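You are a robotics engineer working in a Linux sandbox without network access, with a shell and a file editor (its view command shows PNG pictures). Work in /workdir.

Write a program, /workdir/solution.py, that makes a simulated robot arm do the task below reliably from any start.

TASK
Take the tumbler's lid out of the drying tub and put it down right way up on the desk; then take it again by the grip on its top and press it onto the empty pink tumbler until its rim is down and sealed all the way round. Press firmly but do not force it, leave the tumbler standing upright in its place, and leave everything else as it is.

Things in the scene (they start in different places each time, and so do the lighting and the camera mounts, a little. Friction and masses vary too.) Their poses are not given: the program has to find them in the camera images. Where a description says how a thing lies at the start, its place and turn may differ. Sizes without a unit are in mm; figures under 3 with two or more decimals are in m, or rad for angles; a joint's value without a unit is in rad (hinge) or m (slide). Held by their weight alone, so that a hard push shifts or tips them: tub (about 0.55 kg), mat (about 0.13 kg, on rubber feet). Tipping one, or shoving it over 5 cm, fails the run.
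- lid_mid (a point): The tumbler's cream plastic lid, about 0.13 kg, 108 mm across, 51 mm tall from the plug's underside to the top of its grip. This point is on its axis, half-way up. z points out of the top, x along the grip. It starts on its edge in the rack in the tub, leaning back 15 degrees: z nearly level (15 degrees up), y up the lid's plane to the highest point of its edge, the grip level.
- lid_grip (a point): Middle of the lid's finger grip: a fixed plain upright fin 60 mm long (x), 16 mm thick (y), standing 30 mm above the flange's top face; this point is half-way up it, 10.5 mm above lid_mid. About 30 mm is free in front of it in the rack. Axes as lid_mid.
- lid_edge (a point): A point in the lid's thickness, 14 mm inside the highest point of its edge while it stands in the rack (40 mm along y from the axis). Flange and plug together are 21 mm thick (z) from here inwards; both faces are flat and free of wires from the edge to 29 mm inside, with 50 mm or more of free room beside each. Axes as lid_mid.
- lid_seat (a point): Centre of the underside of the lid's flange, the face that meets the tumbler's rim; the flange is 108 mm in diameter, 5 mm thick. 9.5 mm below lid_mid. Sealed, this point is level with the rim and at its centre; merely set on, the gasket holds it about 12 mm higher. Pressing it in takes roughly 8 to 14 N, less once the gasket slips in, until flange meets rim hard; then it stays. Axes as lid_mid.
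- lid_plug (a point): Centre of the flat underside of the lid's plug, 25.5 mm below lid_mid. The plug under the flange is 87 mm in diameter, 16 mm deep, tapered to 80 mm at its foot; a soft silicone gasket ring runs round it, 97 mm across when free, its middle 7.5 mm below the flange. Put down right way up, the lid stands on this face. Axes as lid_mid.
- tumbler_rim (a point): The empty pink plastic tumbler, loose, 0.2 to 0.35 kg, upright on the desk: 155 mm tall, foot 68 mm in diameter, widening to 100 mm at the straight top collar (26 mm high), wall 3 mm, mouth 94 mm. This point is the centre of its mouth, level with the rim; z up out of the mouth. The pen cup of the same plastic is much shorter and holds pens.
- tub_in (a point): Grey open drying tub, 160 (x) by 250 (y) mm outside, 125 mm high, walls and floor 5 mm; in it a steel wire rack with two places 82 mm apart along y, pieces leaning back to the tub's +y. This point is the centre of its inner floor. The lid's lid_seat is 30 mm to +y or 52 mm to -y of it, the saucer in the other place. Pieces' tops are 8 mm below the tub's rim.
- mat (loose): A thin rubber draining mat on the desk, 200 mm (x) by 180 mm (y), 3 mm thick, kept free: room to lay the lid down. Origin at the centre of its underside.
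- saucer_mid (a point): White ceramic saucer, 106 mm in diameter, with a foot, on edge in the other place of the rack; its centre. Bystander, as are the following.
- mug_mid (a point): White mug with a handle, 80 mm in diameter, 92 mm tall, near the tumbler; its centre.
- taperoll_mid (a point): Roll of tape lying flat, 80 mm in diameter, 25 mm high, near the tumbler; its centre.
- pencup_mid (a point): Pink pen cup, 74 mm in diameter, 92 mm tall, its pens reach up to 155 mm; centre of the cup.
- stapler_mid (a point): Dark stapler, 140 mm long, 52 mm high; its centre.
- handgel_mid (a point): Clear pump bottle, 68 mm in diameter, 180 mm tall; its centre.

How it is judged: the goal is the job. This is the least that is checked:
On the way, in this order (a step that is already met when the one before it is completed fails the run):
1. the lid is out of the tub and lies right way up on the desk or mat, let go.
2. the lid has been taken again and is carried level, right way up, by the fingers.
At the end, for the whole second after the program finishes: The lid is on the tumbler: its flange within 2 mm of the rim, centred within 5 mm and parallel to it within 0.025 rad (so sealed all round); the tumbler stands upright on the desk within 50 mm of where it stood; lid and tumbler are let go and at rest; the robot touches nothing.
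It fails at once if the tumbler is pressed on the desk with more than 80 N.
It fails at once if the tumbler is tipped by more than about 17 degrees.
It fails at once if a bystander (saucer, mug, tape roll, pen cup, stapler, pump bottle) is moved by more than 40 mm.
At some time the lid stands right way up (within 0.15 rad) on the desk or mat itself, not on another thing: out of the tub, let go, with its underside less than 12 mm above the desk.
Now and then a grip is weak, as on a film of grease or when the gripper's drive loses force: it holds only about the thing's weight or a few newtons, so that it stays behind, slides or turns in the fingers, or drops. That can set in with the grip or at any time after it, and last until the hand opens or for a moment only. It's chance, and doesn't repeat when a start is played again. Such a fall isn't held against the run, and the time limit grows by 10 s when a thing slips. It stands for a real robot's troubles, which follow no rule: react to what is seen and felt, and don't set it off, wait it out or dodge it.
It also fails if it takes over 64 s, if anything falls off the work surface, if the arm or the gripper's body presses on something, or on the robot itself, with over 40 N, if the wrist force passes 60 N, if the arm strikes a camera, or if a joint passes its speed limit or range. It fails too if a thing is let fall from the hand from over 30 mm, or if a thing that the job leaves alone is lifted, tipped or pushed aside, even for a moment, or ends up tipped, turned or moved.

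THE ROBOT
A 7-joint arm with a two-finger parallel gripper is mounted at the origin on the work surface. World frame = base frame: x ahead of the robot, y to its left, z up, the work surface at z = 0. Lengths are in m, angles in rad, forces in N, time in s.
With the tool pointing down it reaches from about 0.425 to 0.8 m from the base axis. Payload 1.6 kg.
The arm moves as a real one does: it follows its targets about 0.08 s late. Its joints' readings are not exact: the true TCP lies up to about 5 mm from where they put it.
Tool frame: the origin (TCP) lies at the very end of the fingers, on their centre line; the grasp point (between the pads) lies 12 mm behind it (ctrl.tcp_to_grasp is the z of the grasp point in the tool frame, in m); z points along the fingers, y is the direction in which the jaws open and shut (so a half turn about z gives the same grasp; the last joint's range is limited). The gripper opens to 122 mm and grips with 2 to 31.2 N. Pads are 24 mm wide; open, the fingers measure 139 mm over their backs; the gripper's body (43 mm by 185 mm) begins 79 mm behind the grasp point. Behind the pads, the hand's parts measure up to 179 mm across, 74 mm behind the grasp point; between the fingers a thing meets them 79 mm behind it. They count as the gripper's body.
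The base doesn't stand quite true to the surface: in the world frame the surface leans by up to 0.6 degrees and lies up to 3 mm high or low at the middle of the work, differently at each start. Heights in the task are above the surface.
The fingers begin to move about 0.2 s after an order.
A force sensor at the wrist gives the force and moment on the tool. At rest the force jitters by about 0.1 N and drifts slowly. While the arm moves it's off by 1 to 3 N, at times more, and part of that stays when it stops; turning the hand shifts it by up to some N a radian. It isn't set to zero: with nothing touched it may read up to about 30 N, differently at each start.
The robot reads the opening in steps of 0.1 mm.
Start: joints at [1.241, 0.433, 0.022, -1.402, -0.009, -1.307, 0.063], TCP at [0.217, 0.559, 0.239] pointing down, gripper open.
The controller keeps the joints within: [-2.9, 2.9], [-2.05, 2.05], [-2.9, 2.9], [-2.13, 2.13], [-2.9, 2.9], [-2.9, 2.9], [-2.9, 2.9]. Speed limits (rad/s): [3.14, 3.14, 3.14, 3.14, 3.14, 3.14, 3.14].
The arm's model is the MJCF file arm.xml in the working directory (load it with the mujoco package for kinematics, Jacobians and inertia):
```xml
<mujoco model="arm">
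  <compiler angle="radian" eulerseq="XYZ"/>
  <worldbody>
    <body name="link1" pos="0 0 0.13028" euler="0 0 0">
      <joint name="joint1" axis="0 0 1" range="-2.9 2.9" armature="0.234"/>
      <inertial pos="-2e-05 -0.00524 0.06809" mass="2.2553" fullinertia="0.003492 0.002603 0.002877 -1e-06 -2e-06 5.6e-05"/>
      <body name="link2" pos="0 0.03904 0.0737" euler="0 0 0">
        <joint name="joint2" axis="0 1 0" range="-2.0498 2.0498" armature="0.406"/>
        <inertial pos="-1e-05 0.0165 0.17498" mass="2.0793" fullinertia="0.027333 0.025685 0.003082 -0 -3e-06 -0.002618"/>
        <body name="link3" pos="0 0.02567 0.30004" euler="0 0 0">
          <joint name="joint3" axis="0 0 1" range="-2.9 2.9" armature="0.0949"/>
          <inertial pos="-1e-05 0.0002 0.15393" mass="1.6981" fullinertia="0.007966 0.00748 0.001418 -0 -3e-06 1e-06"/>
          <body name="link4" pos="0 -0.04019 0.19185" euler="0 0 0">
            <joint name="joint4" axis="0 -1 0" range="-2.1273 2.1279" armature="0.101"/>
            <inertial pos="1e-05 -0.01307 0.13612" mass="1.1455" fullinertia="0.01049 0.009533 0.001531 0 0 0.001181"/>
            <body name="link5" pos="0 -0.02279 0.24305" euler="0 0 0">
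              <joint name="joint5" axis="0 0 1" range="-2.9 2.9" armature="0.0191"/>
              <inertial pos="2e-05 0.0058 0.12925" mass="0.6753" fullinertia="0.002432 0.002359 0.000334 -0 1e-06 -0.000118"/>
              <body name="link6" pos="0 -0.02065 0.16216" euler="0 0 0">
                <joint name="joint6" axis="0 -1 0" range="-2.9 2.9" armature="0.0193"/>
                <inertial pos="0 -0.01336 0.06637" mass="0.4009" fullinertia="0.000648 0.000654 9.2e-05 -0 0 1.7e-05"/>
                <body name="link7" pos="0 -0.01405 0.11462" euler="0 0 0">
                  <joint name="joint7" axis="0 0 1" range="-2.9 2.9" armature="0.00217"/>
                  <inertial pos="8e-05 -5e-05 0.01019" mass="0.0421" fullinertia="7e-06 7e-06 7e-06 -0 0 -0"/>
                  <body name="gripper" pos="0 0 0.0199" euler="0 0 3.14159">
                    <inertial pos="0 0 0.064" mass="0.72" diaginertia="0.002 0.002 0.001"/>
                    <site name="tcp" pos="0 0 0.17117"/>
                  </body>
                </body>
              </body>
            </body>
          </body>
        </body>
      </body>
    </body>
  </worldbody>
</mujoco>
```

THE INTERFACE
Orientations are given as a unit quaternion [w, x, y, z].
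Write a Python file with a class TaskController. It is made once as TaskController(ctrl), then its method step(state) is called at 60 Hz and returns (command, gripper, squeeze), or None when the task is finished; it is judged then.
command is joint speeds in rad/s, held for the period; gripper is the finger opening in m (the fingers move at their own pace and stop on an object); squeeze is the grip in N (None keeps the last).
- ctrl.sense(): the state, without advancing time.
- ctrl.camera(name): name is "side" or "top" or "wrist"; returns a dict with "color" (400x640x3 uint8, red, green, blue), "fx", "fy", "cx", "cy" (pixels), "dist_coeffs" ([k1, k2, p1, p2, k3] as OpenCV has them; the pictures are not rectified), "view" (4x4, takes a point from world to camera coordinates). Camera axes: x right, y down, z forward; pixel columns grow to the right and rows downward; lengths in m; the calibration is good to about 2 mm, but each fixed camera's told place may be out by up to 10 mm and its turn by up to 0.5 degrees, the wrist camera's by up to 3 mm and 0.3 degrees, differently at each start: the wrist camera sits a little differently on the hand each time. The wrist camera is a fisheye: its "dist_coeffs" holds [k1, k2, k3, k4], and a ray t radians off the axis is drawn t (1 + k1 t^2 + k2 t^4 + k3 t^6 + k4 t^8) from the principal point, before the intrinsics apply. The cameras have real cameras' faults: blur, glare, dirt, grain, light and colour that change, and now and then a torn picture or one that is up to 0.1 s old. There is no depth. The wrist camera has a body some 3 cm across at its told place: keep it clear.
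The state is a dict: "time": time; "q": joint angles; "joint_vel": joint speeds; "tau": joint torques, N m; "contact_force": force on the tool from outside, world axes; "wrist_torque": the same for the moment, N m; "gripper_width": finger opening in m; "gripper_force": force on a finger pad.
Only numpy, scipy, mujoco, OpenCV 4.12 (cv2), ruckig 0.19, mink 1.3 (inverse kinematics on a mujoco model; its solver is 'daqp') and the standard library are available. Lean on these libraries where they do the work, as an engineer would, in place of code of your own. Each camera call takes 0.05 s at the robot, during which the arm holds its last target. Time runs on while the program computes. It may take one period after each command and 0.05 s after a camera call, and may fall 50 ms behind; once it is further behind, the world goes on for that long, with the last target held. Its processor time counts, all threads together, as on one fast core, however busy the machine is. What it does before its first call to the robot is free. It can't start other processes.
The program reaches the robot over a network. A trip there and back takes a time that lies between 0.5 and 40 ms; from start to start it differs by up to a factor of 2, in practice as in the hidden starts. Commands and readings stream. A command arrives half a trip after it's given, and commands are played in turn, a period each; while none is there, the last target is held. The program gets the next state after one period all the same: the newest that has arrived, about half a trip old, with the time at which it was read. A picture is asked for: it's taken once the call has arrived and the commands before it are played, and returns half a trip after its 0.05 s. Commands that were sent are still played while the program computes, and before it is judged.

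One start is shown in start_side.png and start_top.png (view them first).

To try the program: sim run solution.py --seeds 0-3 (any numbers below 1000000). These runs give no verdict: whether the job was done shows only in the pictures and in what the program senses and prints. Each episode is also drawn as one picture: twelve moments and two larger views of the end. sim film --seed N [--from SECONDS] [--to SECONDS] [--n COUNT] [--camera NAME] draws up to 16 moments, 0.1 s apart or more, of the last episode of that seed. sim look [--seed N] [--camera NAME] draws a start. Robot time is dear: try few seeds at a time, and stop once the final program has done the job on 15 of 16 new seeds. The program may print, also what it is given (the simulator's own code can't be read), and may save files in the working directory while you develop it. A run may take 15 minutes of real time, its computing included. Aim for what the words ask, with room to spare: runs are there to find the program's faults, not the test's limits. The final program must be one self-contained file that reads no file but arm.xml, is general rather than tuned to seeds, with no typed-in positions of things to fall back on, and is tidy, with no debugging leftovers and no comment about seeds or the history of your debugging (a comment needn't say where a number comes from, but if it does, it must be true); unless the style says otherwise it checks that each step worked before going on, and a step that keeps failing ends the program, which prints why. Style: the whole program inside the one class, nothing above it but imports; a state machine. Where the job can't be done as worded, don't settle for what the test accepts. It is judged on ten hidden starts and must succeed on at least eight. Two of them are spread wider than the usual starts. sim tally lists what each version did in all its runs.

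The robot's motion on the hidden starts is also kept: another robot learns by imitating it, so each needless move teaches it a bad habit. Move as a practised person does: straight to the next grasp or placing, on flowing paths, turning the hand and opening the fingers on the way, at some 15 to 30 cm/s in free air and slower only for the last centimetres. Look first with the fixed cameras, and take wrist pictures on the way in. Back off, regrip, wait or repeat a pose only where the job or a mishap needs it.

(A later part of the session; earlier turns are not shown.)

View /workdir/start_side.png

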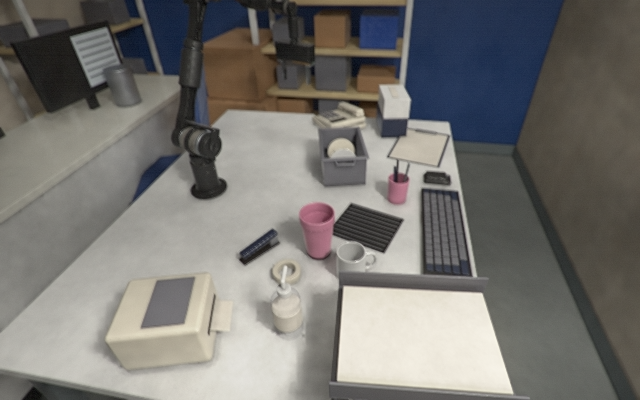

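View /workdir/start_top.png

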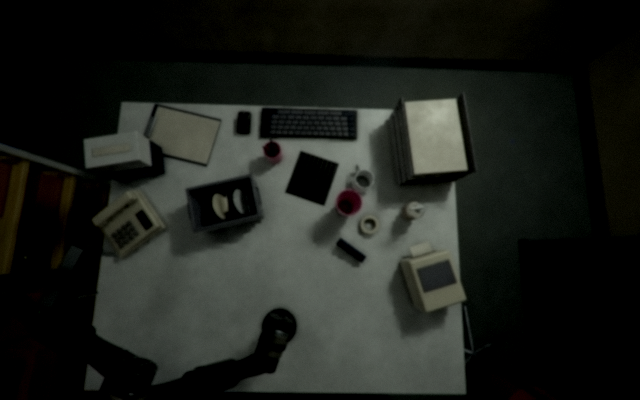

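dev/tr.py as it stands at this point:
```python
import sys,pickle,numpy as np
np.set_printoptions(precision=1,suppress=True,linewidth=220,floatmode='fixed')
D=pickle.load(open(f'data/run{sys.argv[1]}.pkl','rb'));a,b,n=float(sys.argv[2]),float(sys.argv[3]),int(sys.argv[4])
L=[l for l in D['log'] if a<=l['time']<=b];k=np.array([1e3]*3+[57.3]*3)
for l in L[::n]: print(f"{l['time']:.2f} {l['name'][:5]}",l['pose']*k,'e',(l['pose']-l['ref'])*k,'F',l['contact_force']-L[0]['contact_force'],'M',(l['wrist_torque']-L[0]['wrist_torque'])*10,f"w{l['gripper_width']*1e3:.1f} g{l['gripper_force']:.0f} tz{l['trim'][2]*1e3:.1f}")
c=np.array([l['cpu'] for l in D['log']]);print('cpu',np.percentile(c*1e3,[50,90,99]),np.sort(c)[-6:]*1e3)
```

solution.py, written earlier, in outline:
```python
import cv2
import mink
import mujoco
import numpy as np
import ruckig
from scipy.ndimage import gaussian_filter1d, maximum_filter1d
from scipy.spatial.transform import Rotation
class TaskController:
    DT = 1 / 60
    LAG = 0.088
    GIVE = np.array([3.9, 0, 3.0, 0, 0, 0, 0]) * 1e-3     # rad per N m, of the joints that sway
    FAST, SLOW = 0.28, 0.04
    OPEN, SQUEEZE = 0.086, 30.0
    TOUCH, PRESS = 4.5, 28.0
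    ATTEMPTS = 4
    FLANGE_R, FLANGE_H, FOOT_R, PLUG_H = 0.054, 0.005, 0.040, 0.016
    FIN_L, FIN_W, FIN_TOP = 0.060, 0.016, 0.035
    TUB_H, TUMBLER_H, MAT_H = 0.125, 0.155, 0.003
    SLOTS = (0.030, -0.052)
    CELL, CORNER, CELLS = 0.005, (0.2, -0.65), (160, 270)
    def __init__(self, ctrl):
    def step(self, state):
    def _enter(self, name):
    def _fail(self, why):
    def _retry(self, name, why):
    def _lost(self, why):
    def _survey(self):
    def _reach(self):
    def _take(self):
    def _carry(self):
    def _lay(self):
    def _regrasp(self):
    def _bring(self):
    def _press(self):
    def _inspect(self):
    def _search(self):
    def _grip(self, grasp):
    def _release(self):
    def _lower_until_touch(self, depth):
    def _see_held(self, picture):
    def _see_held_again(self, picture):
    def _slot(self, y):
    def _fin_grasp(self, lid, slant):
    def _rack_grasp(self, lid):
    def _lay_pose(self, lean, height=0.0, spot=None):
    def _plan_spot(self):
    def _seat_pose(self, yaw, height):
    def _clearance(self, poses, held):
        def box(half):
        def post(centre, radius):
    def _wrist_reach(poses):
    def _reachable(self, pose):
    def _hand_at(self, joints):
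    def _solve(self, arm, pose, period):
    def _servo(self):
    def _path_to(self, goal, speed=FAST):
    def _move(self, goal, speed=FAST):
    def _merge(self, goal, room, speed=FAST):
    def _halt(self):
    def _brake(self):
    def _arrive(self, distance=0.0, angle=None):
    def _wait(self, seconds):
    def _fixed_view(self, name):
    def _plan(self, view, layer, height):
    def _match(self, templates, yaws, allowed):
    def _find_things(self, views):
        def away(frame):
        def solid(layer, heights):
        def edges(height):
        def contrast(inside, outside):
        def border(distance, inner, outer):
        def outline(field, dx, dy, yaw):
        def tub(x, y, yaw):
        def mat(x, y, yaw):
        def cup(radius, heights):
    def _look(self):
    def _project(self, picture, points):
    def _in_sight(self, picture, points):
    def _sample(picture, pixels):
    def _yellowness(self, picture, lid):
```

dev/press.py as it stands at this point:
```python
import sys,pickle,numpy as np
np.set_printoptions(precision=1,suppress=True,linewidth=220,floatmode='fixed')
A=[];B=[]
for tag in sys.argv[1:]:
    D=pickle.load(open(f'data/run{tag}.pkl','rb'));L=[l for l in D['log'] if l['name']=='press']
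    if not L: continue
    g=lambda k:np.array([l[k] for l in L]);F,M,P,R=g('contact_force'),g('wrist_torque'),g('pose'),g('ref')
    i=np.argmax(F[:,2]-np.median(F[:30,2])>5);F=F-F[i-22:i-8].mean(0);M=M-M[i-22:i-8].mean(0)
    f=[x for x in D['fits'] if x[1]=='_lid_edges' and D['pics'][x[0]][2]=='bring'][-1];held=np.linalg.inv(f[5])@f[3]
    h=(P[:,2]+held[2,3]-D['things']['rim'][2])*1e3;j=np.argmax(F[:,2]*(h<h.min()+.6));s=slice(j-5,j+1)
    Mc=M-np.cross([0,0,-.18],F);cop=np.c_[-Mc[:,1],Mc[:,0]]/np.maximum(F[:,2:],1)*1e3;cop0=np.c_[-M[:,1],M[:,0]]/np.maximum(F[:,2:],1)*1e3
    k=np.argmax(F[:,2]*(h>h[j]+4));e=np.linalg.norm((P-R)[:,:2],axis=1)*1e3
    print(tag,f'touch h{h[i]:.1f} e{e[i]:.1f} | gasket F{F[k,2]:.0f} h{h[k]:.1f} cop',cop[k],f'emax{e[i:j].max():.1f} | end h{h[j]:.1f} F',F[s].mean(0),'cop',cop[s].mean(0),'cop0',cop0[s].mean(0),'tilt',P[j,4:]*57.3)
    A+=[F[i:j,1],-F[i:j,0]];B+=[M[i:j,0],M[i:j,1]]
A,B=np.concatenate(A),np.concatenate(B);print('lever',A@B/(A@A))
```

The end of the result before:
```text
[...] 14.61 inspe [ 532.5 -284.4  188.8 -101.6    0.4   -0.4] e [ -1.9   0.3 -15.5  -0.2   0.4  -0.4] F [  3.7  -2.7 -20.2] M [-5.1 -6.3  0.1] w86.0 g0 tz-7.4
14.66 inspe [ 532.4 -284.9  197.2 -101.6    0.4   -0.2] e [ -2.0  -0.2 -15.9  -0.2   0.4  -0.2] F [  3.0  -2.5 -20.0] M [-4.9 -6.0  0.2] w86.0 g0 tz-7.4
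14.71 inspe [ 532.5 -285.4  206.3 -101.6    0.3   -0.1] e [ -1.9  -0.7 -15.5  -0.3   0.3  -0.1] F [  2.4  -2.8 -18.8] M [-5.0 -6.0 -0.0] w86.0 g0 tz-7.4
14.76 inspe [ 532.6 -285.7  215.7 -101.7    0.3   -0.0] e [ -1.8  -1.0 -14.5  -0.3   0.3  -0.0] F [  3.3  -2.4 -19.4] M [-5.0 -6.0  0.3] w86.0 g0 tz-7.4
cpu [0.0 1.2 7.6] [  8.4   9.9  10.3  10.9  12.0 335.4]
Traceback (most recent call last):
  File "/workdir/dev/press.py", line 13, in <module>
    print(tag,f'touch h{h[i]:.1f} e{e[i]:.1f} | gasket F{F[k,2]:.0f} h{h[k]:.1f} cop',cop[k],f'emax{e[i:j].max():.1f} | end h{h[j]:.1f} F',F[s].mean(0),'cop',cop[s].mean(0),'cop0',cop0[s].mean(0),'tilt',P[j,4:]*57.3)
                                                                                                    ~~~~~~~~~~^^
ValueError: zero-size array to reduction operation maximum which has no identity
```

```bash
cd /workdir; sed -i 's/i=np.argmax(F\[:,2\]-np.median(F\[:30,2\])>5)/i=np.argmax((F[:,2]-np.median(F[:30,2])>5)\&(np.arange(len(F))>30))/; s/j=np.argmax(F\[:,2\]\*(h<h.min()+.6))/j=np.argmax(F[:,2]*(h<h[np.argmax(F[:,2])]+1))/' dev/press.py; python dev/press.py 14310 15160 22567 14784 15271 23502 20223 14650 16280 12660 14880 15834 21067
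```

```text
14310 touch h12.0 e0.4 | gasket F18 h10.0 cop [ 3.4 -9.6] emax5.0 | end h0.0 F [-2.7  2.8 23.4] cop [-17.1  12.5] cop0 [-37.8  34.0] tilt [-0.1  0.1]
15160 touch h11.7 e0.7 | gasket F17 h9.3 cop [9.7 4.5] emax4.2 | end h-0.2 F [-2.1  1.6 23.4] cop [-43.1  10.5] cop0 [-58.9  22.6] tilt [-0.2  0.1]
22567 touch h6.3 e2.5 | gasket F16 h4.2 cop [ 12.6 -10.0] emax2.8 | end h-5.6 F [-0.5  1.2 20.3] cop [-23.9  -3.2] cop0 [-28.4   7.1] tilt [-0.4  0.2]
14784 touch h11.7 e0.6 | gasket F18 h9.6 cop [13.0  4.9] emax2.6 | end h-0.1 F [-3.2  3.8 23.3] cop [-26.5   4.6] cop0 [-50.8  34.1] tilt [-0.0  0.1]
15271 touch h11.8 e3.6 | gasket F19 h8.3 cop [  2.1 -20.4] emax6.0 | end h-0.7 F [-1.9  2.6 27.1] cop [-23.1  17.2] cop0 [-35.4  34.4] tilt [0.1 0.3]
23502 touch h11.6 e1.3 | gasket F17 h9.2 cop [4.0 0.1] emax2.6 | end h-0.2 F [-4.2  2.3 26.7] cop [ 7.6 21.4] cop0 [-20.5  37.1] tilt [-0.5  0.2]
20223 touch h12.0 e2.5 | gasket F20 h9.2 cop [  2.0 -13.7] emax3.3 | end h-0.4 F [-1.8  3.7 27.0] cop [-29.2   4.0] cop0 [-41.0  28.6] tilt [-0.2  0.2]
14650 touch h10.9 e2.0 | gasket F17 h8.5 cop [-2.6 -6.9] emax2.0 | end h-1.2 F [-3.9  3.8 28.1] cop [-25.3  -6.2] cop0 [-50.4  18.4] tilt [-0.3  0.0]
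16280 touch h10.6 e2.5 | gasket F18 h8.4 cop [ 6.1 12.0] emax2.5 | end h-1.5 F [-3.1  2.1 26.1] cop [-21.6 -17.7] cop0 [-43.2  -3.5] tilt [-0.5 -0.0]
12660 touch h13.9 e4.2 | gasket F19 h9.6 cop [ 13.9 -16.6] emax6.4 | end h0.3 F [-0.6  4.0 27.4] cop [-26.3   6.3] cop0 [-30.1  32.9] tilt [0.0 0.2]
14880 touch h9.0 e0.6 | gasket F18 h7.0 cop [11.2 -1.1] emax1.7 | end h-2.9 F [-4.5  2.8 27.6] cop [-9.4 12.1] cop0 [-38.7  30.7] tilt [-0.5  0.2]
15834 touch h12.9 e5.8 | gasket F17 h7.9 cop [-1.4 -1.1] emax6.3 | end h-1.0 F [-3.0  2.8 27.8] cop [-13.2  12.4] cop0 [-32.3  30.6] tilt [-0.3  0.1]
21067 touch h11.3 e0.7 | gasket F19 h8.9 cop [ 7.3 -1.4] emax1.7 | end h-0.5 F [-3.4  4.0 26.9] cop [-18.1   3.0] cop0 [-40.8  30.0] tilt [-0.3  0.2]
lever 0.23057246850106883
```

```bash
cd /workdir; python dev/tr.py 12660 11.2 13.6 4; python dev/tr.py 15271 10.8 13.0 4
```

```text
11.23 bring [ 485.5 -258.6  224.4 -106.6   -0.2    0.0] e [-6.9  4.2  2.3 -0.2 -0.2  0.0] F [0.0 0.0 0.0] M [0.0 0.0 0.0] w59.9 g30 tz-5.2
11.30 press [ 489.2 -256.5  223.7 -106.1    0.3    0.1] e [-0.7 13.3  3.2  0.6  0.3  0.1] F [0.2 3.9 1.6] M [ 4.0 -0.5  0.0] w59.9 g30 tz-5.4
11.37 press [ 492.3 -257.5  222.4 -105.8    0.6    0.3] e [ 4.8 18.1  5.0  0.9  0.6  0.3] F [3.1 6.1 0.1] M [ 7.5 -3.1  0.0] w59.9 g30 tz-5.4
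11.43 press [ 488.8 -270.6  219.8 -106.3    0.1    0.5] e [ 4.1 12.0  7.6  0.3  0.1  0.5] F [2.2 1.1 0.6] M [ 1.1 -1.2 -0.2] w59.9 g30 tz-5.5
11.50 press [ 483.2 -282.8  215.9 -107.0    0.0    0.3] e [ 1.4  7.1  9.4 -0.3  0.0  0.3] F [-0.6  1.9 -1.3] M [ 1.6 -0.4  0.1] w59.9 g30 tz-5.6
11.57 press [ 478.8 -292.3  211.4 -107.3   -0.2    0.2] e [-0.1  4.8  9.7 -0.7 -0.2  0.2] F [-1.8  1.0  0.2] M [ 1.3  0.7 -0.1] w59.9 g30 tz-5.7
11.63 press [ 478.0 -297.9  205.8 -107.1   -0.1    0.3] e [ 1.9  6.3  7.0 -0.5 -0.1  0.3] F [-0.8 -0.2 -1.1] M [ 0.8 -0.3 -0.1] w59.9 g30 tz-5.8
11.70 press [ 477.3 -301.0  200.8 -106.6    0.0    0.2] e [3.8 9.7 4.2 0.0 0.0 0.2] F [-0.2  0.2 -1.0] M [ 1.4 -0.3 -0.1] w59.9 g30 tz-5.9
11.77 press [ 475.9 -304.5  198.1 -106.3    0.1    0.1] e [ 4.2 10.8  3.0  0.4  0.1  0.1] F [-0.3  2.3 -0.2] M [ 1.9 -0.3 -0.1] w59.9 g30 tz-6.0
11.83 press [ 474.7 -308.6  196.1 -106.1    0.0    0.1] e [3.9 8.7 1.6 0.5 0.0 0.1] F [ 0.3  1.6 -0.9] M [ 1.7 -0.7 -0.4] w59.9 g30 tz-6.0
11.90 press [ 472.6 -312.8  194.9 -106.2    0.0    0.1] e [1.9 4.9 0.5 0.4 0.0 0.1] F [ 0.4  1.2 -0.7] M [ 1.6 -0.6 -0.2] w59.9 g30 tz-6.1
11.97 press [ 470.2 -316.5  194.4 -106.6    0.0    0.0] e [-0.5  1.3  0.1  0.1  0.0  0.0] F [ 0.5  0.7 -0.7] M [ 1.5 -0.1 -0.1] w59.9 g30 tz-6.1
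12.03 press [ 467.7 -319.8  194.3 -106.9    0.0   -0.0] e [-3.0 -2.0 -0.0 -0.3  0.0 -0.0] F [ 0.4  1.3 -1.4] M [ 1.4 -0.2 -0.2] w59.9 g30 tz-6.1
12.10 press [ 465.6 -322.4  194.2 -107.2   -0.1   -0.1] e [-5.1 -4.6 -0.1 -0.6 -0.1 -0.1] F [-0.6  0.2 -0.5] M [0.6 0.2 0.1] w59.9 g30 tz-6.1
12.17 press [ 466.2 -321.7  194.2 -107.2   -0.1   -0.1] e [-4.5 -4.0 -0.1 -0.5 -0.1 -0.1] F [-0.2  0.6  0.3] M [0.8 0.4 0.0] w59.9 g30 tz-6.1
12.23 press [ 467.8 -320.1  193.7 -106.9   -0.1   -0.1] e [-3.0 -2.4 -0.6 -0.3 -0.1 -0.1] F [-0.6  0.9 -0.0] M [0.8 0.0 0.2] w59.9 g30 tz-6.0
12.30 press [ 468.7 -318.6  193.6 -106.7   -0.1   -0.1] e [-2.1 -0.8 -0.7 -0.1 -0.1 -0.1] F [-0.5  0.6  0.3] M [ 1.0  0.1 -0.1] w59.9 g30 tz-5.9
12.37 press [ 469.4 -317.1  193.4 -106.6   -0.0   -0.1] e [-1.3  0.7 -0.9  0.0 -0.0 -0.1] F [-0.3  1.4 -0.2] M [ 1.5 -0.2 -0.0] w59.9 g30 tz-5.8
12.43 press [ 470.2 -316.0  193.3 -106.5    0.0   -0.1] e [-0.5  1.7 -1.0  0.1  0.0 -0.1] F [-0.4  1.6 -0.0] M [ 1.5 -0.5 -0.0] w59.9 g30 tz-5.6
12.50 press [ 470.6 -315.2  193.2 -106.4    0.0   -0.1] e [-0.1  2.5 -1.1  0.2  0.0 -0.1] F [-0.0  1.5 -0.1] M [ 1.7 -0.3 -0.1] w59.9 g30 tz-5.4
12.57 press [ 471.0 -315.3  193.3 -106.4    0.0   -0.1] e [ 0.3  2.5 -1.0  0.2  0.0 -0.1] F [-0.1  1.5 -0.8] M [ 1.8 -0.5 -0.1] w59.9 g30 tz-5.3
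12.63 press [ 471.3 -316.2  194.0 -106.5    0.0   -0.0] e [ 0.6  1.6  1.4  0.2  0.0 -0.0] F [-0.3  1.1 -0.2] M [ 1.6 -0.2 -0.1] w59.9 g30 tz-5.2
12.70 press [ 471.5 -316.6  193.8 -106.5   -0.0    0.0] e [ 0.8  1.1  3.6  0.2 -0.0  0.0] F [-0.2  1.1  0.1] M [ 1.6 -0.1 -0.3] w59.9 g30 tz-5.2
12.77 press [ 472.8 -317.2  192.3 -106.5   -0.0    0.2] e [ 2.1  0.6  4.4  0.2 -0.0  0.2] F [ 0.1  1.6 -0.5] M [ 1.8 -0.4  0.1] w59.9 g30 tz-5.3
12.83 press [ 474.1 -318.1  191.2 -106.5   -0.1    0.4] e [ 3.4 -0.4  5.7  0.2 -0.1  0.4] F [-0.0  1.4  0.1] M [ 1.9 -0.2 -0.2] w59.9 g30 tz-5.6
12.90 press [ 474.6 -319.0  189.1 -106.5   -0.1    0.5] e [ 3.9 -1.2  5.9  0.1 -0.1  0.5] F [0.2 1.3 0.3] M [ 1.8 -0.4 -0.1] w59.9 g30 tz-6.0
12.97 press [ 475.0 -320.1  187.1 -106.3   -0.2    0.7] e [ 4.2 -2.3  6.2  0.3 -0.2  0.7] F [-0.2  2.2  3.9] M [ 1.3 -0.7  0.1] w59.9 g30 tz-6.1
13.03 press [ 475.4 -321.1  186.3 -106.4   -0.3    0.9] e [ 4.7 -3.3  7.7  0.3 -0.3  0.9] F [0.3 1.0 8.4] M [ 0.3 -4.0  0.4] w59.9 g30 tz-6.1
13.10 press [ 474.9 -321.4  185.4 -106.4   -0.3    0.9] e [ 4.2 -3.7  9.1  0.2 -0.3  0.9] F [ 0.0  1.2 11.5] M [ 0.2 -2.9  0.2] w59.9 g30 tz-6.1
13.17 press [ 474.7 -321.8  184.7 -106.5   -0.3    1.0] e [ 4.0 -4.1 10.8  0.1 -0.3  1.0] F [-0.5  1.8 14.6] M [ 0.8 -2.4  0.4] w59.9 g30 tz-6.1
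13.23 press [ 474.7 -322.3  184.2 -106.5   -0.5    1.0] e [ 4.0 -4.5 12.6  0.2 -0.5  1.0] F [-0.6  2.4 17.9] M [ 1.2 -1.9  0.2] w59.9 g30 tz-6.1
13.30 press [ 474.3 -322.9  182.9 -106.5   -0.6    1.0] e [ 3.6 -5.2 13.7  0.2 -0.6  1.0] F [-0.5  3.0 18.9] M [ 1.3 -2.3  0.2] w59.9 g30 tz-6.1
13.37 press [ 472.8 -322.2  179.8 -106.6   -0.5    0.6] e [ 2.1 -4.4 12.9  0.0 -0.5  0.6] F [-0.4  2.2 14.9] M [ 2.0 -0.5 -0.1] w59.9 g30 tz-6.1
13.43 press [ 470.6 -317.7  175.3 -106.9    0.1   -0.0] e [-0.1  0.0 10.7 -0.3  0.1 -0.0] F [-0.3  2.1 11.3] M [ 3.6 -0.5 -0.0] w59.9 g30 tz-6.1
13.50 press [ 471.5 -317.8  173.7 -107.0    0.1    0.1] e [ 0.7 -0.1 11.5 -0.4  0.1  0.1] F [ 1.2  3.1 16.6] M [ 5.3 -1.3 -0.1] w59.9 g30 tz-6.1
13.57 press [ 471.5 -317.8  173.6 -107.0    0.1    0.1] e [ 0.8 -0.1 13.3 -0.4  0.1  0.1] F [ 0.3  4.4 23.1] M [ 8.3  2.8 -0.0] w59.9 g30 tz-6.1
cpu [0.0 1.1 7.5] [  9.3   9.7  10.7  11.3  11.8 352.2]
10.82 bring [ 531.8 -251.3  216.5 -113.3   -1.4   -1.2] e [-10.0   1.4  -7.2  -2.1  -1.4  -1.2] F [0.0 0.0 0.0] M [0.0 0.0 0.0] w59.9 g30 tz-8.3
10.89 press [ 532.6 -250.7  216.2 -111.7   -0.9   -1.2] e [-6.6  9.1 -5.9 -1.1 -0.9 -1.2] F [-0.3  1.4 -0.9] M [ 2.0 -0.5 -0.4] w59.9 g30 tz-7.7
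10.96 press [ 535.4 -252.5  216.8 -110.2   -0.5   -0.6] e [-1.7 13.1 -1.9  0.5 -0.5 -0.6] F [2.6 5.2 0.3] M [ 5.4 -2.9 -0.3] w59.9 g30 tz-7.3
11.03 press [ 531.9 -263.3  217.1 -110.4   -0.8   -0.4] e [-2.6  9.4  4.0  0.2 -0.8 -0.4] F [0.3 1.8 1.5] M [ 1.5 -0.9 -0.2] w59.9 g30 tz-7.1
11.09 press [ 528.0 -275.0  216.5 -110.9   -0.8   -0.1] e [-3.9  5.2  9.6 -0.2 -0.8 -0.1] F [1.0 1.4 0.6] M [ 1.3 -0.4 -0.2] w59.9 g30 tz-7.1
11.16 press [ 525.2 -285.0  213.9 -111.2   -1.0    0.1] e [-4.0  2.5 12.1 -0.5 -1.0  0.1] F [ 0.2  0.8 -0.0] M [ 1.0  0.4 -0.5] w59.9 g30 tz-7.2
11.22 press [ 526.4 -291.3  209.2 -111.0   -0.9    0.6] e [-0.3  3.2 10.9 -0.4 -0.9  0.6] F [ 0.8 -0.7 -0.9] M [ 0.8 -0.5 -0.5] w59.9 g30 tz-7.5
11.29 press [ 527.6 -294.2  204.1 -110.6   -0.7    0.7] e [ 3.2  6.5  8.0  0.0 -0.7  0.7] F [ 0.1  2.0 -1.8] M [ 1.6 -0.9 -0.4] w59.9 g30 tz-7.8
11.36 press [ 526.8 -296.6  200.7 -110.2   -0.7    0.5] e [ 3.8  8.1  6.2  0.4 -0.7  0.5] F [ 0.9  1.4 -1.0] M [ 1.6 -0.8 -0.6] w59.9 g30 tz-8.1
11.43 press [ 525.3 -298.6  198.1 -110.0   -0.6    0.3] e [ 3.0  7.6  4.2  0.6 -0.6  0.3] F [ 0.3  1.9 -0.1] M [ 2.3 -1.0 -0.5] w59.9 g30 tz-8.5
11.49 press [ 522.9 -302.2  196.4 -110.2   -0.6    0.1] e [ 0.6  4.3  2.6  0.5 -0.6  0.1] F [ 0.1  1.5 -0.5] M [ 1.2 -0.4 -0.4] w59.9 g30 tz-9.0
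11.56 press [ 521.2 -305.5  195.4 -110.5   -0.5    0.0] e [-1.1  1.0  1.6  0.2 -0.5  0.0] F [ 0.4  1.2 -0.5] M [ 1.4 -0.5 -0.4] w59.9 g30 tz-9.3
11.62 press [ 519.9 -308.1  194.6 -110.7   -0.4    0.0] e [-2.4 -1.6  0.8 -0.1 -0.4  0.0] F [0.8 1.1 0.1] M [ 1.3 -0.5 -0.3] w59.9 g30 tz-9.5
11.69 press [ 518.7 -310.0  194.0 -111.0   -0.3   -0.0] e [-3.6 -3.5  0.2 -0.3 -0.3 -0.0] F [0.1 0.8 0.1] M [ 1.4 -0.4 -0.4] w59.9 g30 tz-9.5
11.76 press [ 518.1 -311.1  193.6 -111.1   -0.3   -0.1] e [-4.2 -4.6 -0.3 -0.4 -0.3 -0.1] F [-0.8 -0.3 -0.6] M [ 0.3  0.4 -0.4] w59.9 g30 tz-9.5
11.82 press [ 519.3 -309.0  193.2 -111.0   -0.1   -0.1] e [-2.9 -2.5 -0.7 -0.3 -0.1 -0.1] F [ 0.1  0.8 -0.1] M [ 1.6 -0.7 -0.4] w59.9 g30 tz-9.4
11.89 press [ 520.3 -307.1  192.9 -110.8   -0.1   -0.1] e [-1.9 -0.6 -1.0 -0.1 -0.1 -0.1] F [ 0.4  0.5 -0.2] M [ 1.4 -0.4 -0.5] w59.9 g30 tz-9.3
11.96 press [ 521.6 -305.1  192.7 -110.5   -0.1   -0.1] e [-0.7  1.4 -1.1  0.1 -0.1 -0.1] F [ 0.2  1.0 -0.4] M [ 1.3 -0.6 -0.4] w59.9 g30 tz-9.1
12.03 press [ 522.7 -303.4  192.7 -110.4    0.0   -0.1] e [ 0.5  3.1 -1.2  0.2  0.0 -0.1] F [ 0.8  2.2 -0.2] M [ 2.6 -1.0 -0.5] w59.9 g30 tz-8.9
12.09 press [ 522.6 -305.1  193.3 -110.5   -0.1    0.0] e [ 0.3  1.4 -0.6  0.1 -0.1  0.0] F [ 0.8  1.1 -0.4] M [ 1.1 -0.4 -0.5] w59.9 g30 tz-8.8
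12.16 press [ 522.7 -306.5  194.0 -110.6   -0.1    0.1] e [ 0.5 -0.0  0.7  0.0 -0.1  0.1] F [ 0.6  0.6 -0.1] M [ 1.1 -0.5 -0.4] w59.9 g30 tz-8.8
12.22 press [ 522.8 -307.0  194.2 -110.6   -0.1    0.1] e [ 0.5 -0.5  3.3 -0.0 -0.1  0.1] F [0.8 1.1 0.0] M [ 1.4 -0.7 -0.4] w59.9 g30 tz-8.8
12.29 press [ 523.3 -307.2  193.1 -110.6   -0.1    0.2] e [ 1.0 -0.7  4.5  0.0 -0.1  0.2] F [-0.1  1.3 -0.4] M [ 1.4 -0.2 -0.5] w59.9 g30 tz-8.9
12.36 press [ 524.9 -307.7  191.8 -110.6   -0.1    0.4] e [ 2.6 -1.2  5.6  0.0 -0.1  0.4] F [ 0.4  1.1 -0.5] M [ 1.5 -0.4 -0.5] w59.9 g30 tz-9.2
12.43 press [ 525.9 -307.9  190.1 -110.6   -0.1    0.5] e [ 3.7 -1.4  6.2  0.1 -0.1  0.5] F [ 0.7  0.8 -0.1] M [ 1.2 -0.7 -0.6] w59.9 g30 tz-9.6
12.49 press [ 525.9 -307.1  186.9 -110.5   -0.1    0.5] e [ 3.7 -0.6  5.3  0.1 -0.1  0.5] F [0.4 1.2 0.2] M [ 1.3 -1.0 -0.4] w59.9 g30 tz-10.0
12.56 press [ 526.0 -306.8  185.0 -110.7   -0.1    0.5] e [ 3.7 -0.3  5.7 -0.1 -0.1  0.5] F [-0.3  1.3  3.2] M [ 1.2 -1.2 -0.6] w59.9 g30 tz-10.0
12.62 press [ 525.2 -307.4  184.3 -110.6   -0.1    0.5] e [ 2.9 -0.9  7.4  0.0 -0.1  0.5] F [-0.1  1.2  8.2] M [ 1.8 -1.8 -0.5] w59.9 g30 tz-10.0
12.69 press [ 524.6 -307.7  183.7 -110.5   -0.2    0.5] e [ 2.3 -1.2  9.1  0.1 -0.2  0.5] F [-0.7  1.9 12.0] M [ 2.2  0.0 -0.5] w59.9 g30 tz-10.0
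12.76 press [ 524.8 -308.0  183.3 -110.4   -0.2    0.6] e [ 2.5 -1.5 11.1  0.2 -0.2  0.6] F [-0.7  2.6 15.2] M [ 2.5  1.0 -0.5] w59.9 g30 tz-10.0
12.82 press [ 525.0 -309.0  182.8 -110.4   -0.3    0.7] e [ 2.8 -2.5 12.8  0.3 -0.3  0.7] F [-0.8  2.7 17.3] M [ 2.2  0.9 -0.4] w59.9 g30 tz-10.0
12.89 press [ 525.0 -311.1  181.9 -110.2   -0.8    0.8] e [ 2.8 -4.6 14.3  0.4 -0.8  0.8] F [-0.6  1.5 18.2] M [-0.0  0.1 -0.6] w59.9 g30 tz-10.0
12.96 press [ 524.8 -311.9  180.0 -110.2   -0.8    0.8] e [ 2.6 -5.4 14.8  0.5 -0.8  0.8] F [ 0.2  0.7 15.8] M [-1.4  0.1 -0.6] w59.9 g30 tz-10.0
cpu [0.0 1.3 7.7] [  9.1   9.4  11.7  12.1  12.9 346.4]
```

```bash
cd /workdir; cat > dev/col.py <<'E'
import sys,pickle,numpy as np,cv2,glob
sys.path.insert(0,'.');import solution
np.set_printoptions(precision=2,suppress=True,linewidth=200,floatmode='fixed')
class C: tcp_to_grasp=-.0115
s=solution.TaskController(C());o=[]
for f in sorted(glob.glob('data/run*.pkl')):
    D=pickle.load(open(f,'rb'));row=[]
    for j,sh,g,T,sc,h,vw,*_ in D['fits']:
        st=D['pics'][j][2]
        if not(sh=='_fin_edges' or st in('regrasp','inspect')):continue
        p=dict(D['pics'][j][3],view=vw);p['rgb']=np.float32(p['color'])
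        c=p['rgb'][20:280:4,160:480:4].reshape(-1,3);b=c.sum(1);w=np.median(c[(b>np.percentile(b,55))&(c.max(1)<253)] if ((b>np.percentile(b,55))&(c.max(1)<253)).sum()>50 else c,0)+5
        face=np.vstack([s._ring(r,.005,24)[2:11,:3] for r in(.028,.036,.044)])
        t=np.log((s._sample(p,s._project(p,s._apply(T,face))[None])[0]+5)/w);t=np.median(np.c_[t[:,0]-t[:,2],t[:,0]-t[:,1],t[:,1]],0)
        row.append(f'{st[:3]}{t}')
        if st=='inspect' and len(o)<12:
            t=np.log((cv2.GaussianBlur(p['rgb'],(0,0),1.5)+5)/w);o.append(np.clip((t[...,0]-t[...,2])*800+60,0,255).astype(np.uint8))
    print(f[8:13],*row)
cv2.imwrite('m.png',np.vstack([np.hstack(o[i:i+3]) for i in(0,3,6,9)]))
E
python dev/col.py
```

View /workdir/m.png

```text
12089 rea[-0.02 -0.02 -0.59] rea[ 0.08  0.01 -0.57] reg[0.05 0.02 0.09]
12660 rea[ 0.12  0.03 -0.63] rea[-0.03 -0.01 -0.78] reg[0.06 0.05 0.09] ins[ 0.08  0.02 -0.01]
14310 rea[-0.02 -0.08 -0.48] rea[ 0.07 -0.03 -0.39] reg[0.02 0.01 0.00] ins[0.02 0.02 0.03]
14643 rea[ 0.07  0.03 -0.37] rea[-0.02  0.01 -0.53] reg[ 0.10  0.03 -0.26]
14650 rea[-0.04 -0.03 -0.04] rea[ 0.07  0.00 -0.06] reg[ 0.06  0.03 -0.39] ins[ 0.06 -0.00 -0.06]
14784 rea[ 0.10  0.02 -0.68] rea[-0.02 -0.00 -0.86] reg[ 0.05  0.01 -0.02] ins[0.06 0.03 0.05]
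14880 rea[ 0.11  0.03 -0.11] rea[-0.01 -0.01 -0.12] reg[ 0.09  0.03 -0.18] ins[ 0.09  0.02 -0.08]
15160 rea[ 0.09  0.03 -0.54] rea[-0.03 -0.01 -0.81] reg[0.08 0.02 0.08] ins[ 0.10  0.03 -0.20]
15271 rea[ 0.10  0.03 -0.63] rea[-0.04 -0.02 -0.75] reg[ 0.08  0.02 -0.12] ins[ 0.07  0.02 -0.02]
15834 rea[-0.01  0.01 -0.30] rea[ 0.07  0.01 -0.28] reg[ 0.06  0.02 -0.30] ins[ 0.08  0.03 -0.16]
16280 rea[-0.02  0.01 -0.02] rea[0.10 0.04 0.07] reg[ 0.09  0.04 -0.09] ins[ 0.06  0.02 -0.07]
16951 rea[ 0.10  0.01 -0.26] rea[-0.03 -0.03 -0.41] reg[ 0.07 -0.01 -0.33] ins[ 0.07  0.00 -0.14]
20223 rea[-0.09 -0.02 -0.51] rea[ 0.04  0.02 -0.52] reg[0.03 0.02 0.08] ins[0.05 0.02 0.05]
21067 rea[0.02 0.00 0.09] rea[ 0.09  0.03 -0.19] reg[ 0.06  0.02 -0.26] ins[ 0.07  0.03 -0.01]
22117 rea[-0.04 -0.00 -0.17] rea[ 0.08  0.03 -0.18] reg[ 0.05  0.02 -0.30]
22567 rea[ 0.02  0.01 -0.51] rea[-0.04 -0.01 -0.62] reg[ 0.09  0.02 -0.05] ins[ 0.08  0.02 -0.02]
23502 rea[-0.01 -0.01 -0.47] rea[ 0.08  0.04 -0.39] reg[ 0.07  0.03 -0.07] ins[ 0.05  0.03 -0.08]
```

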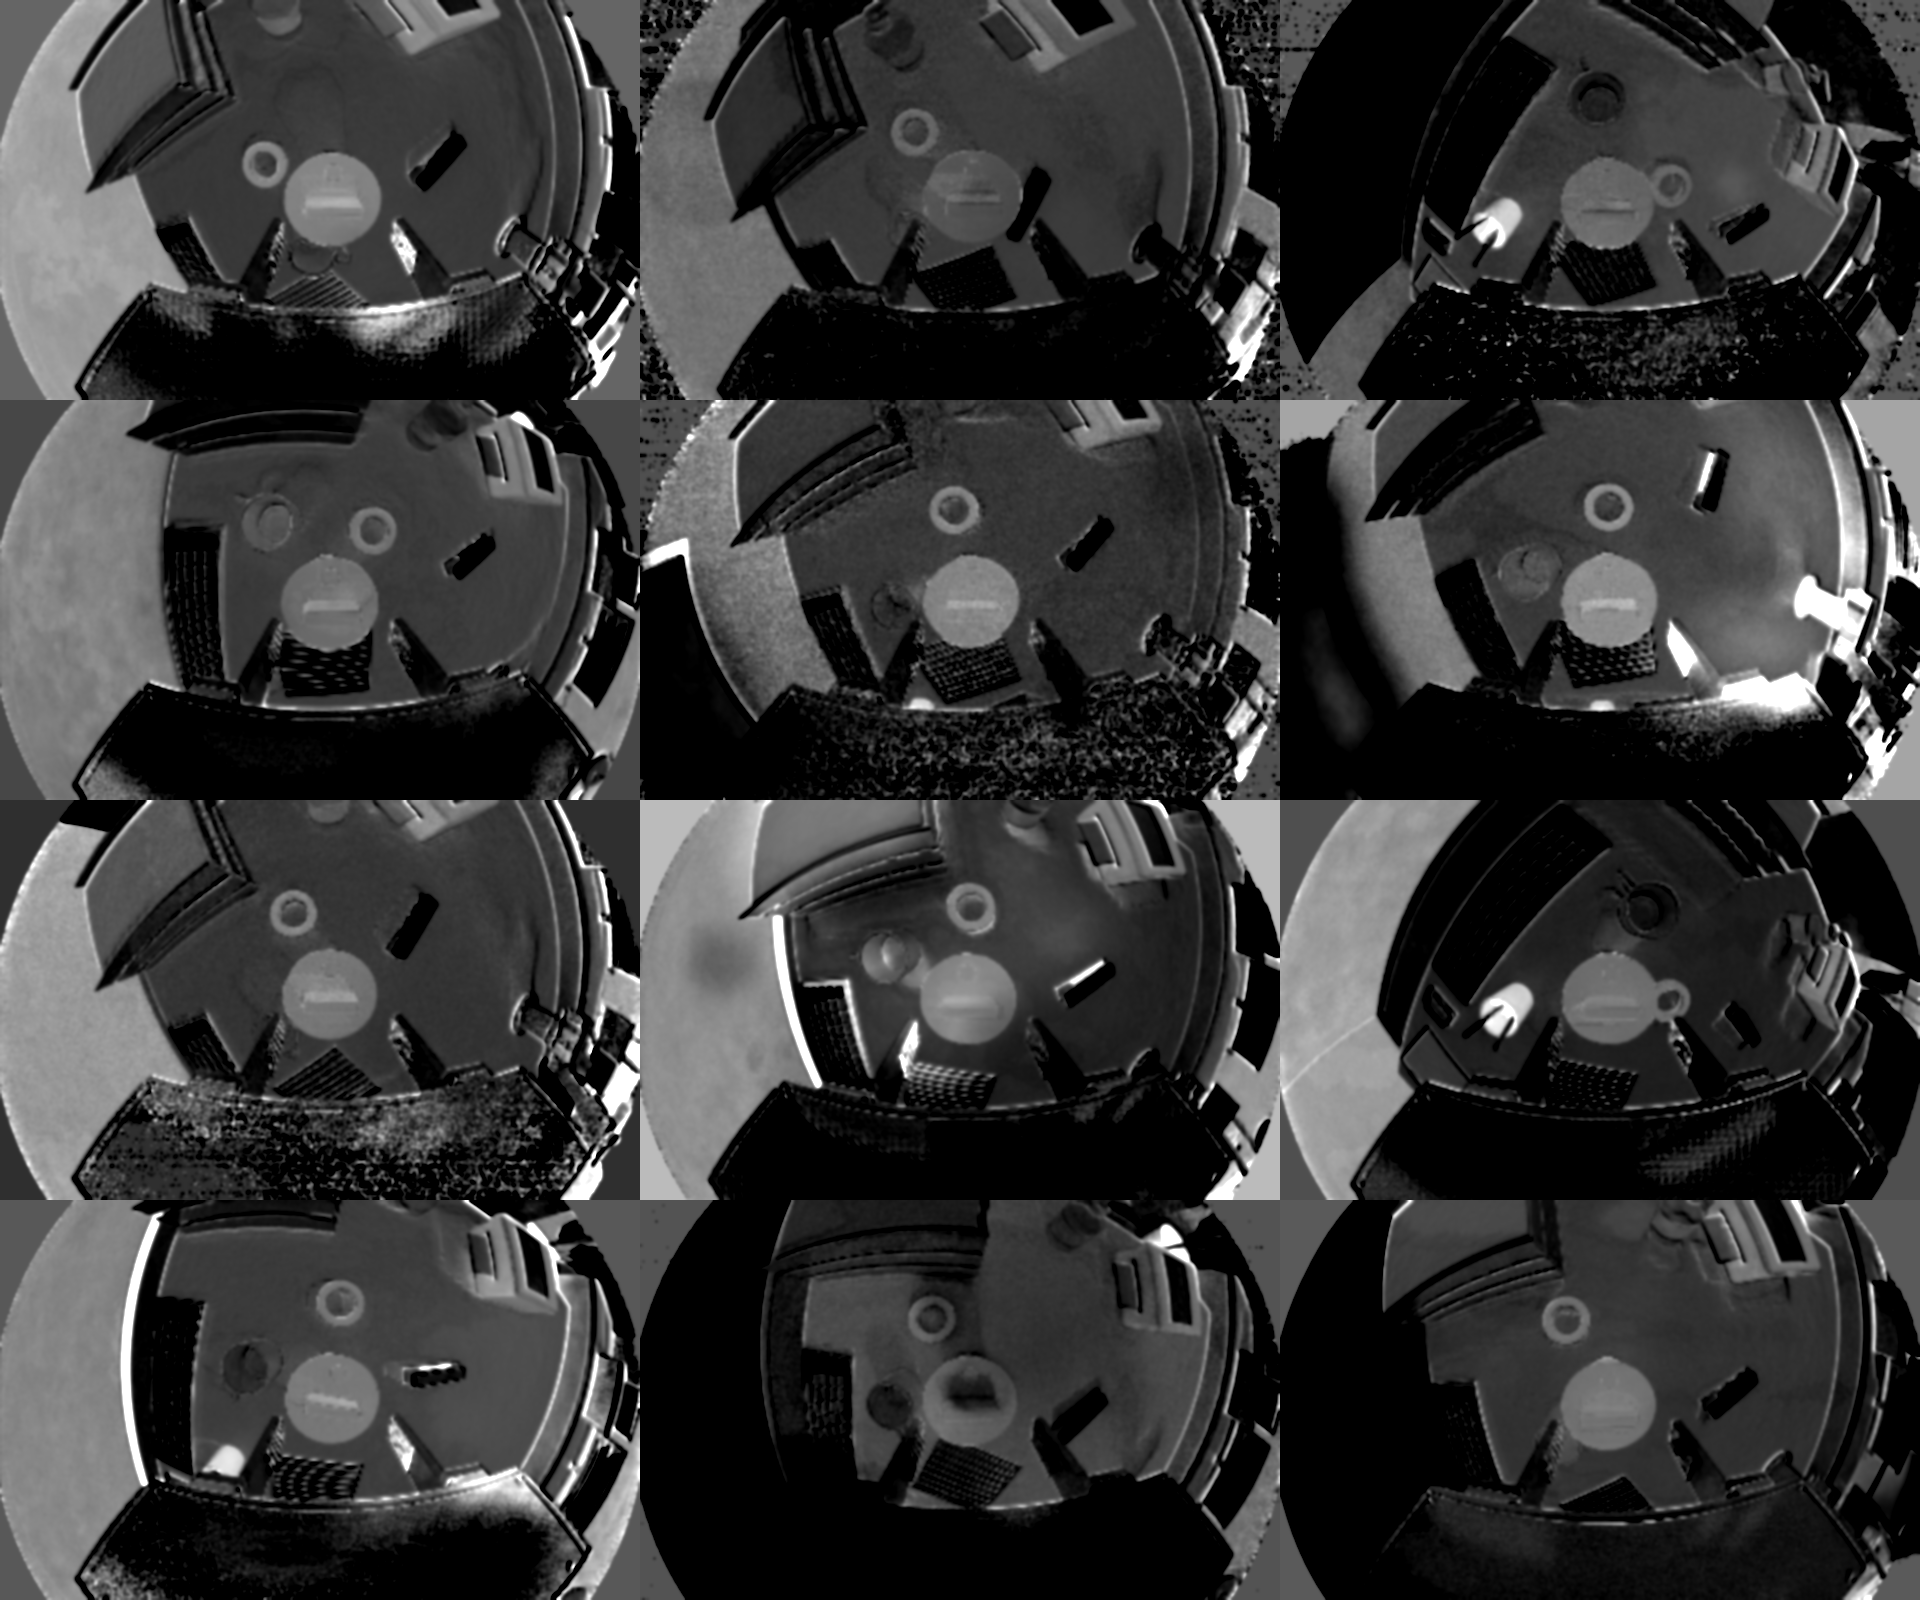

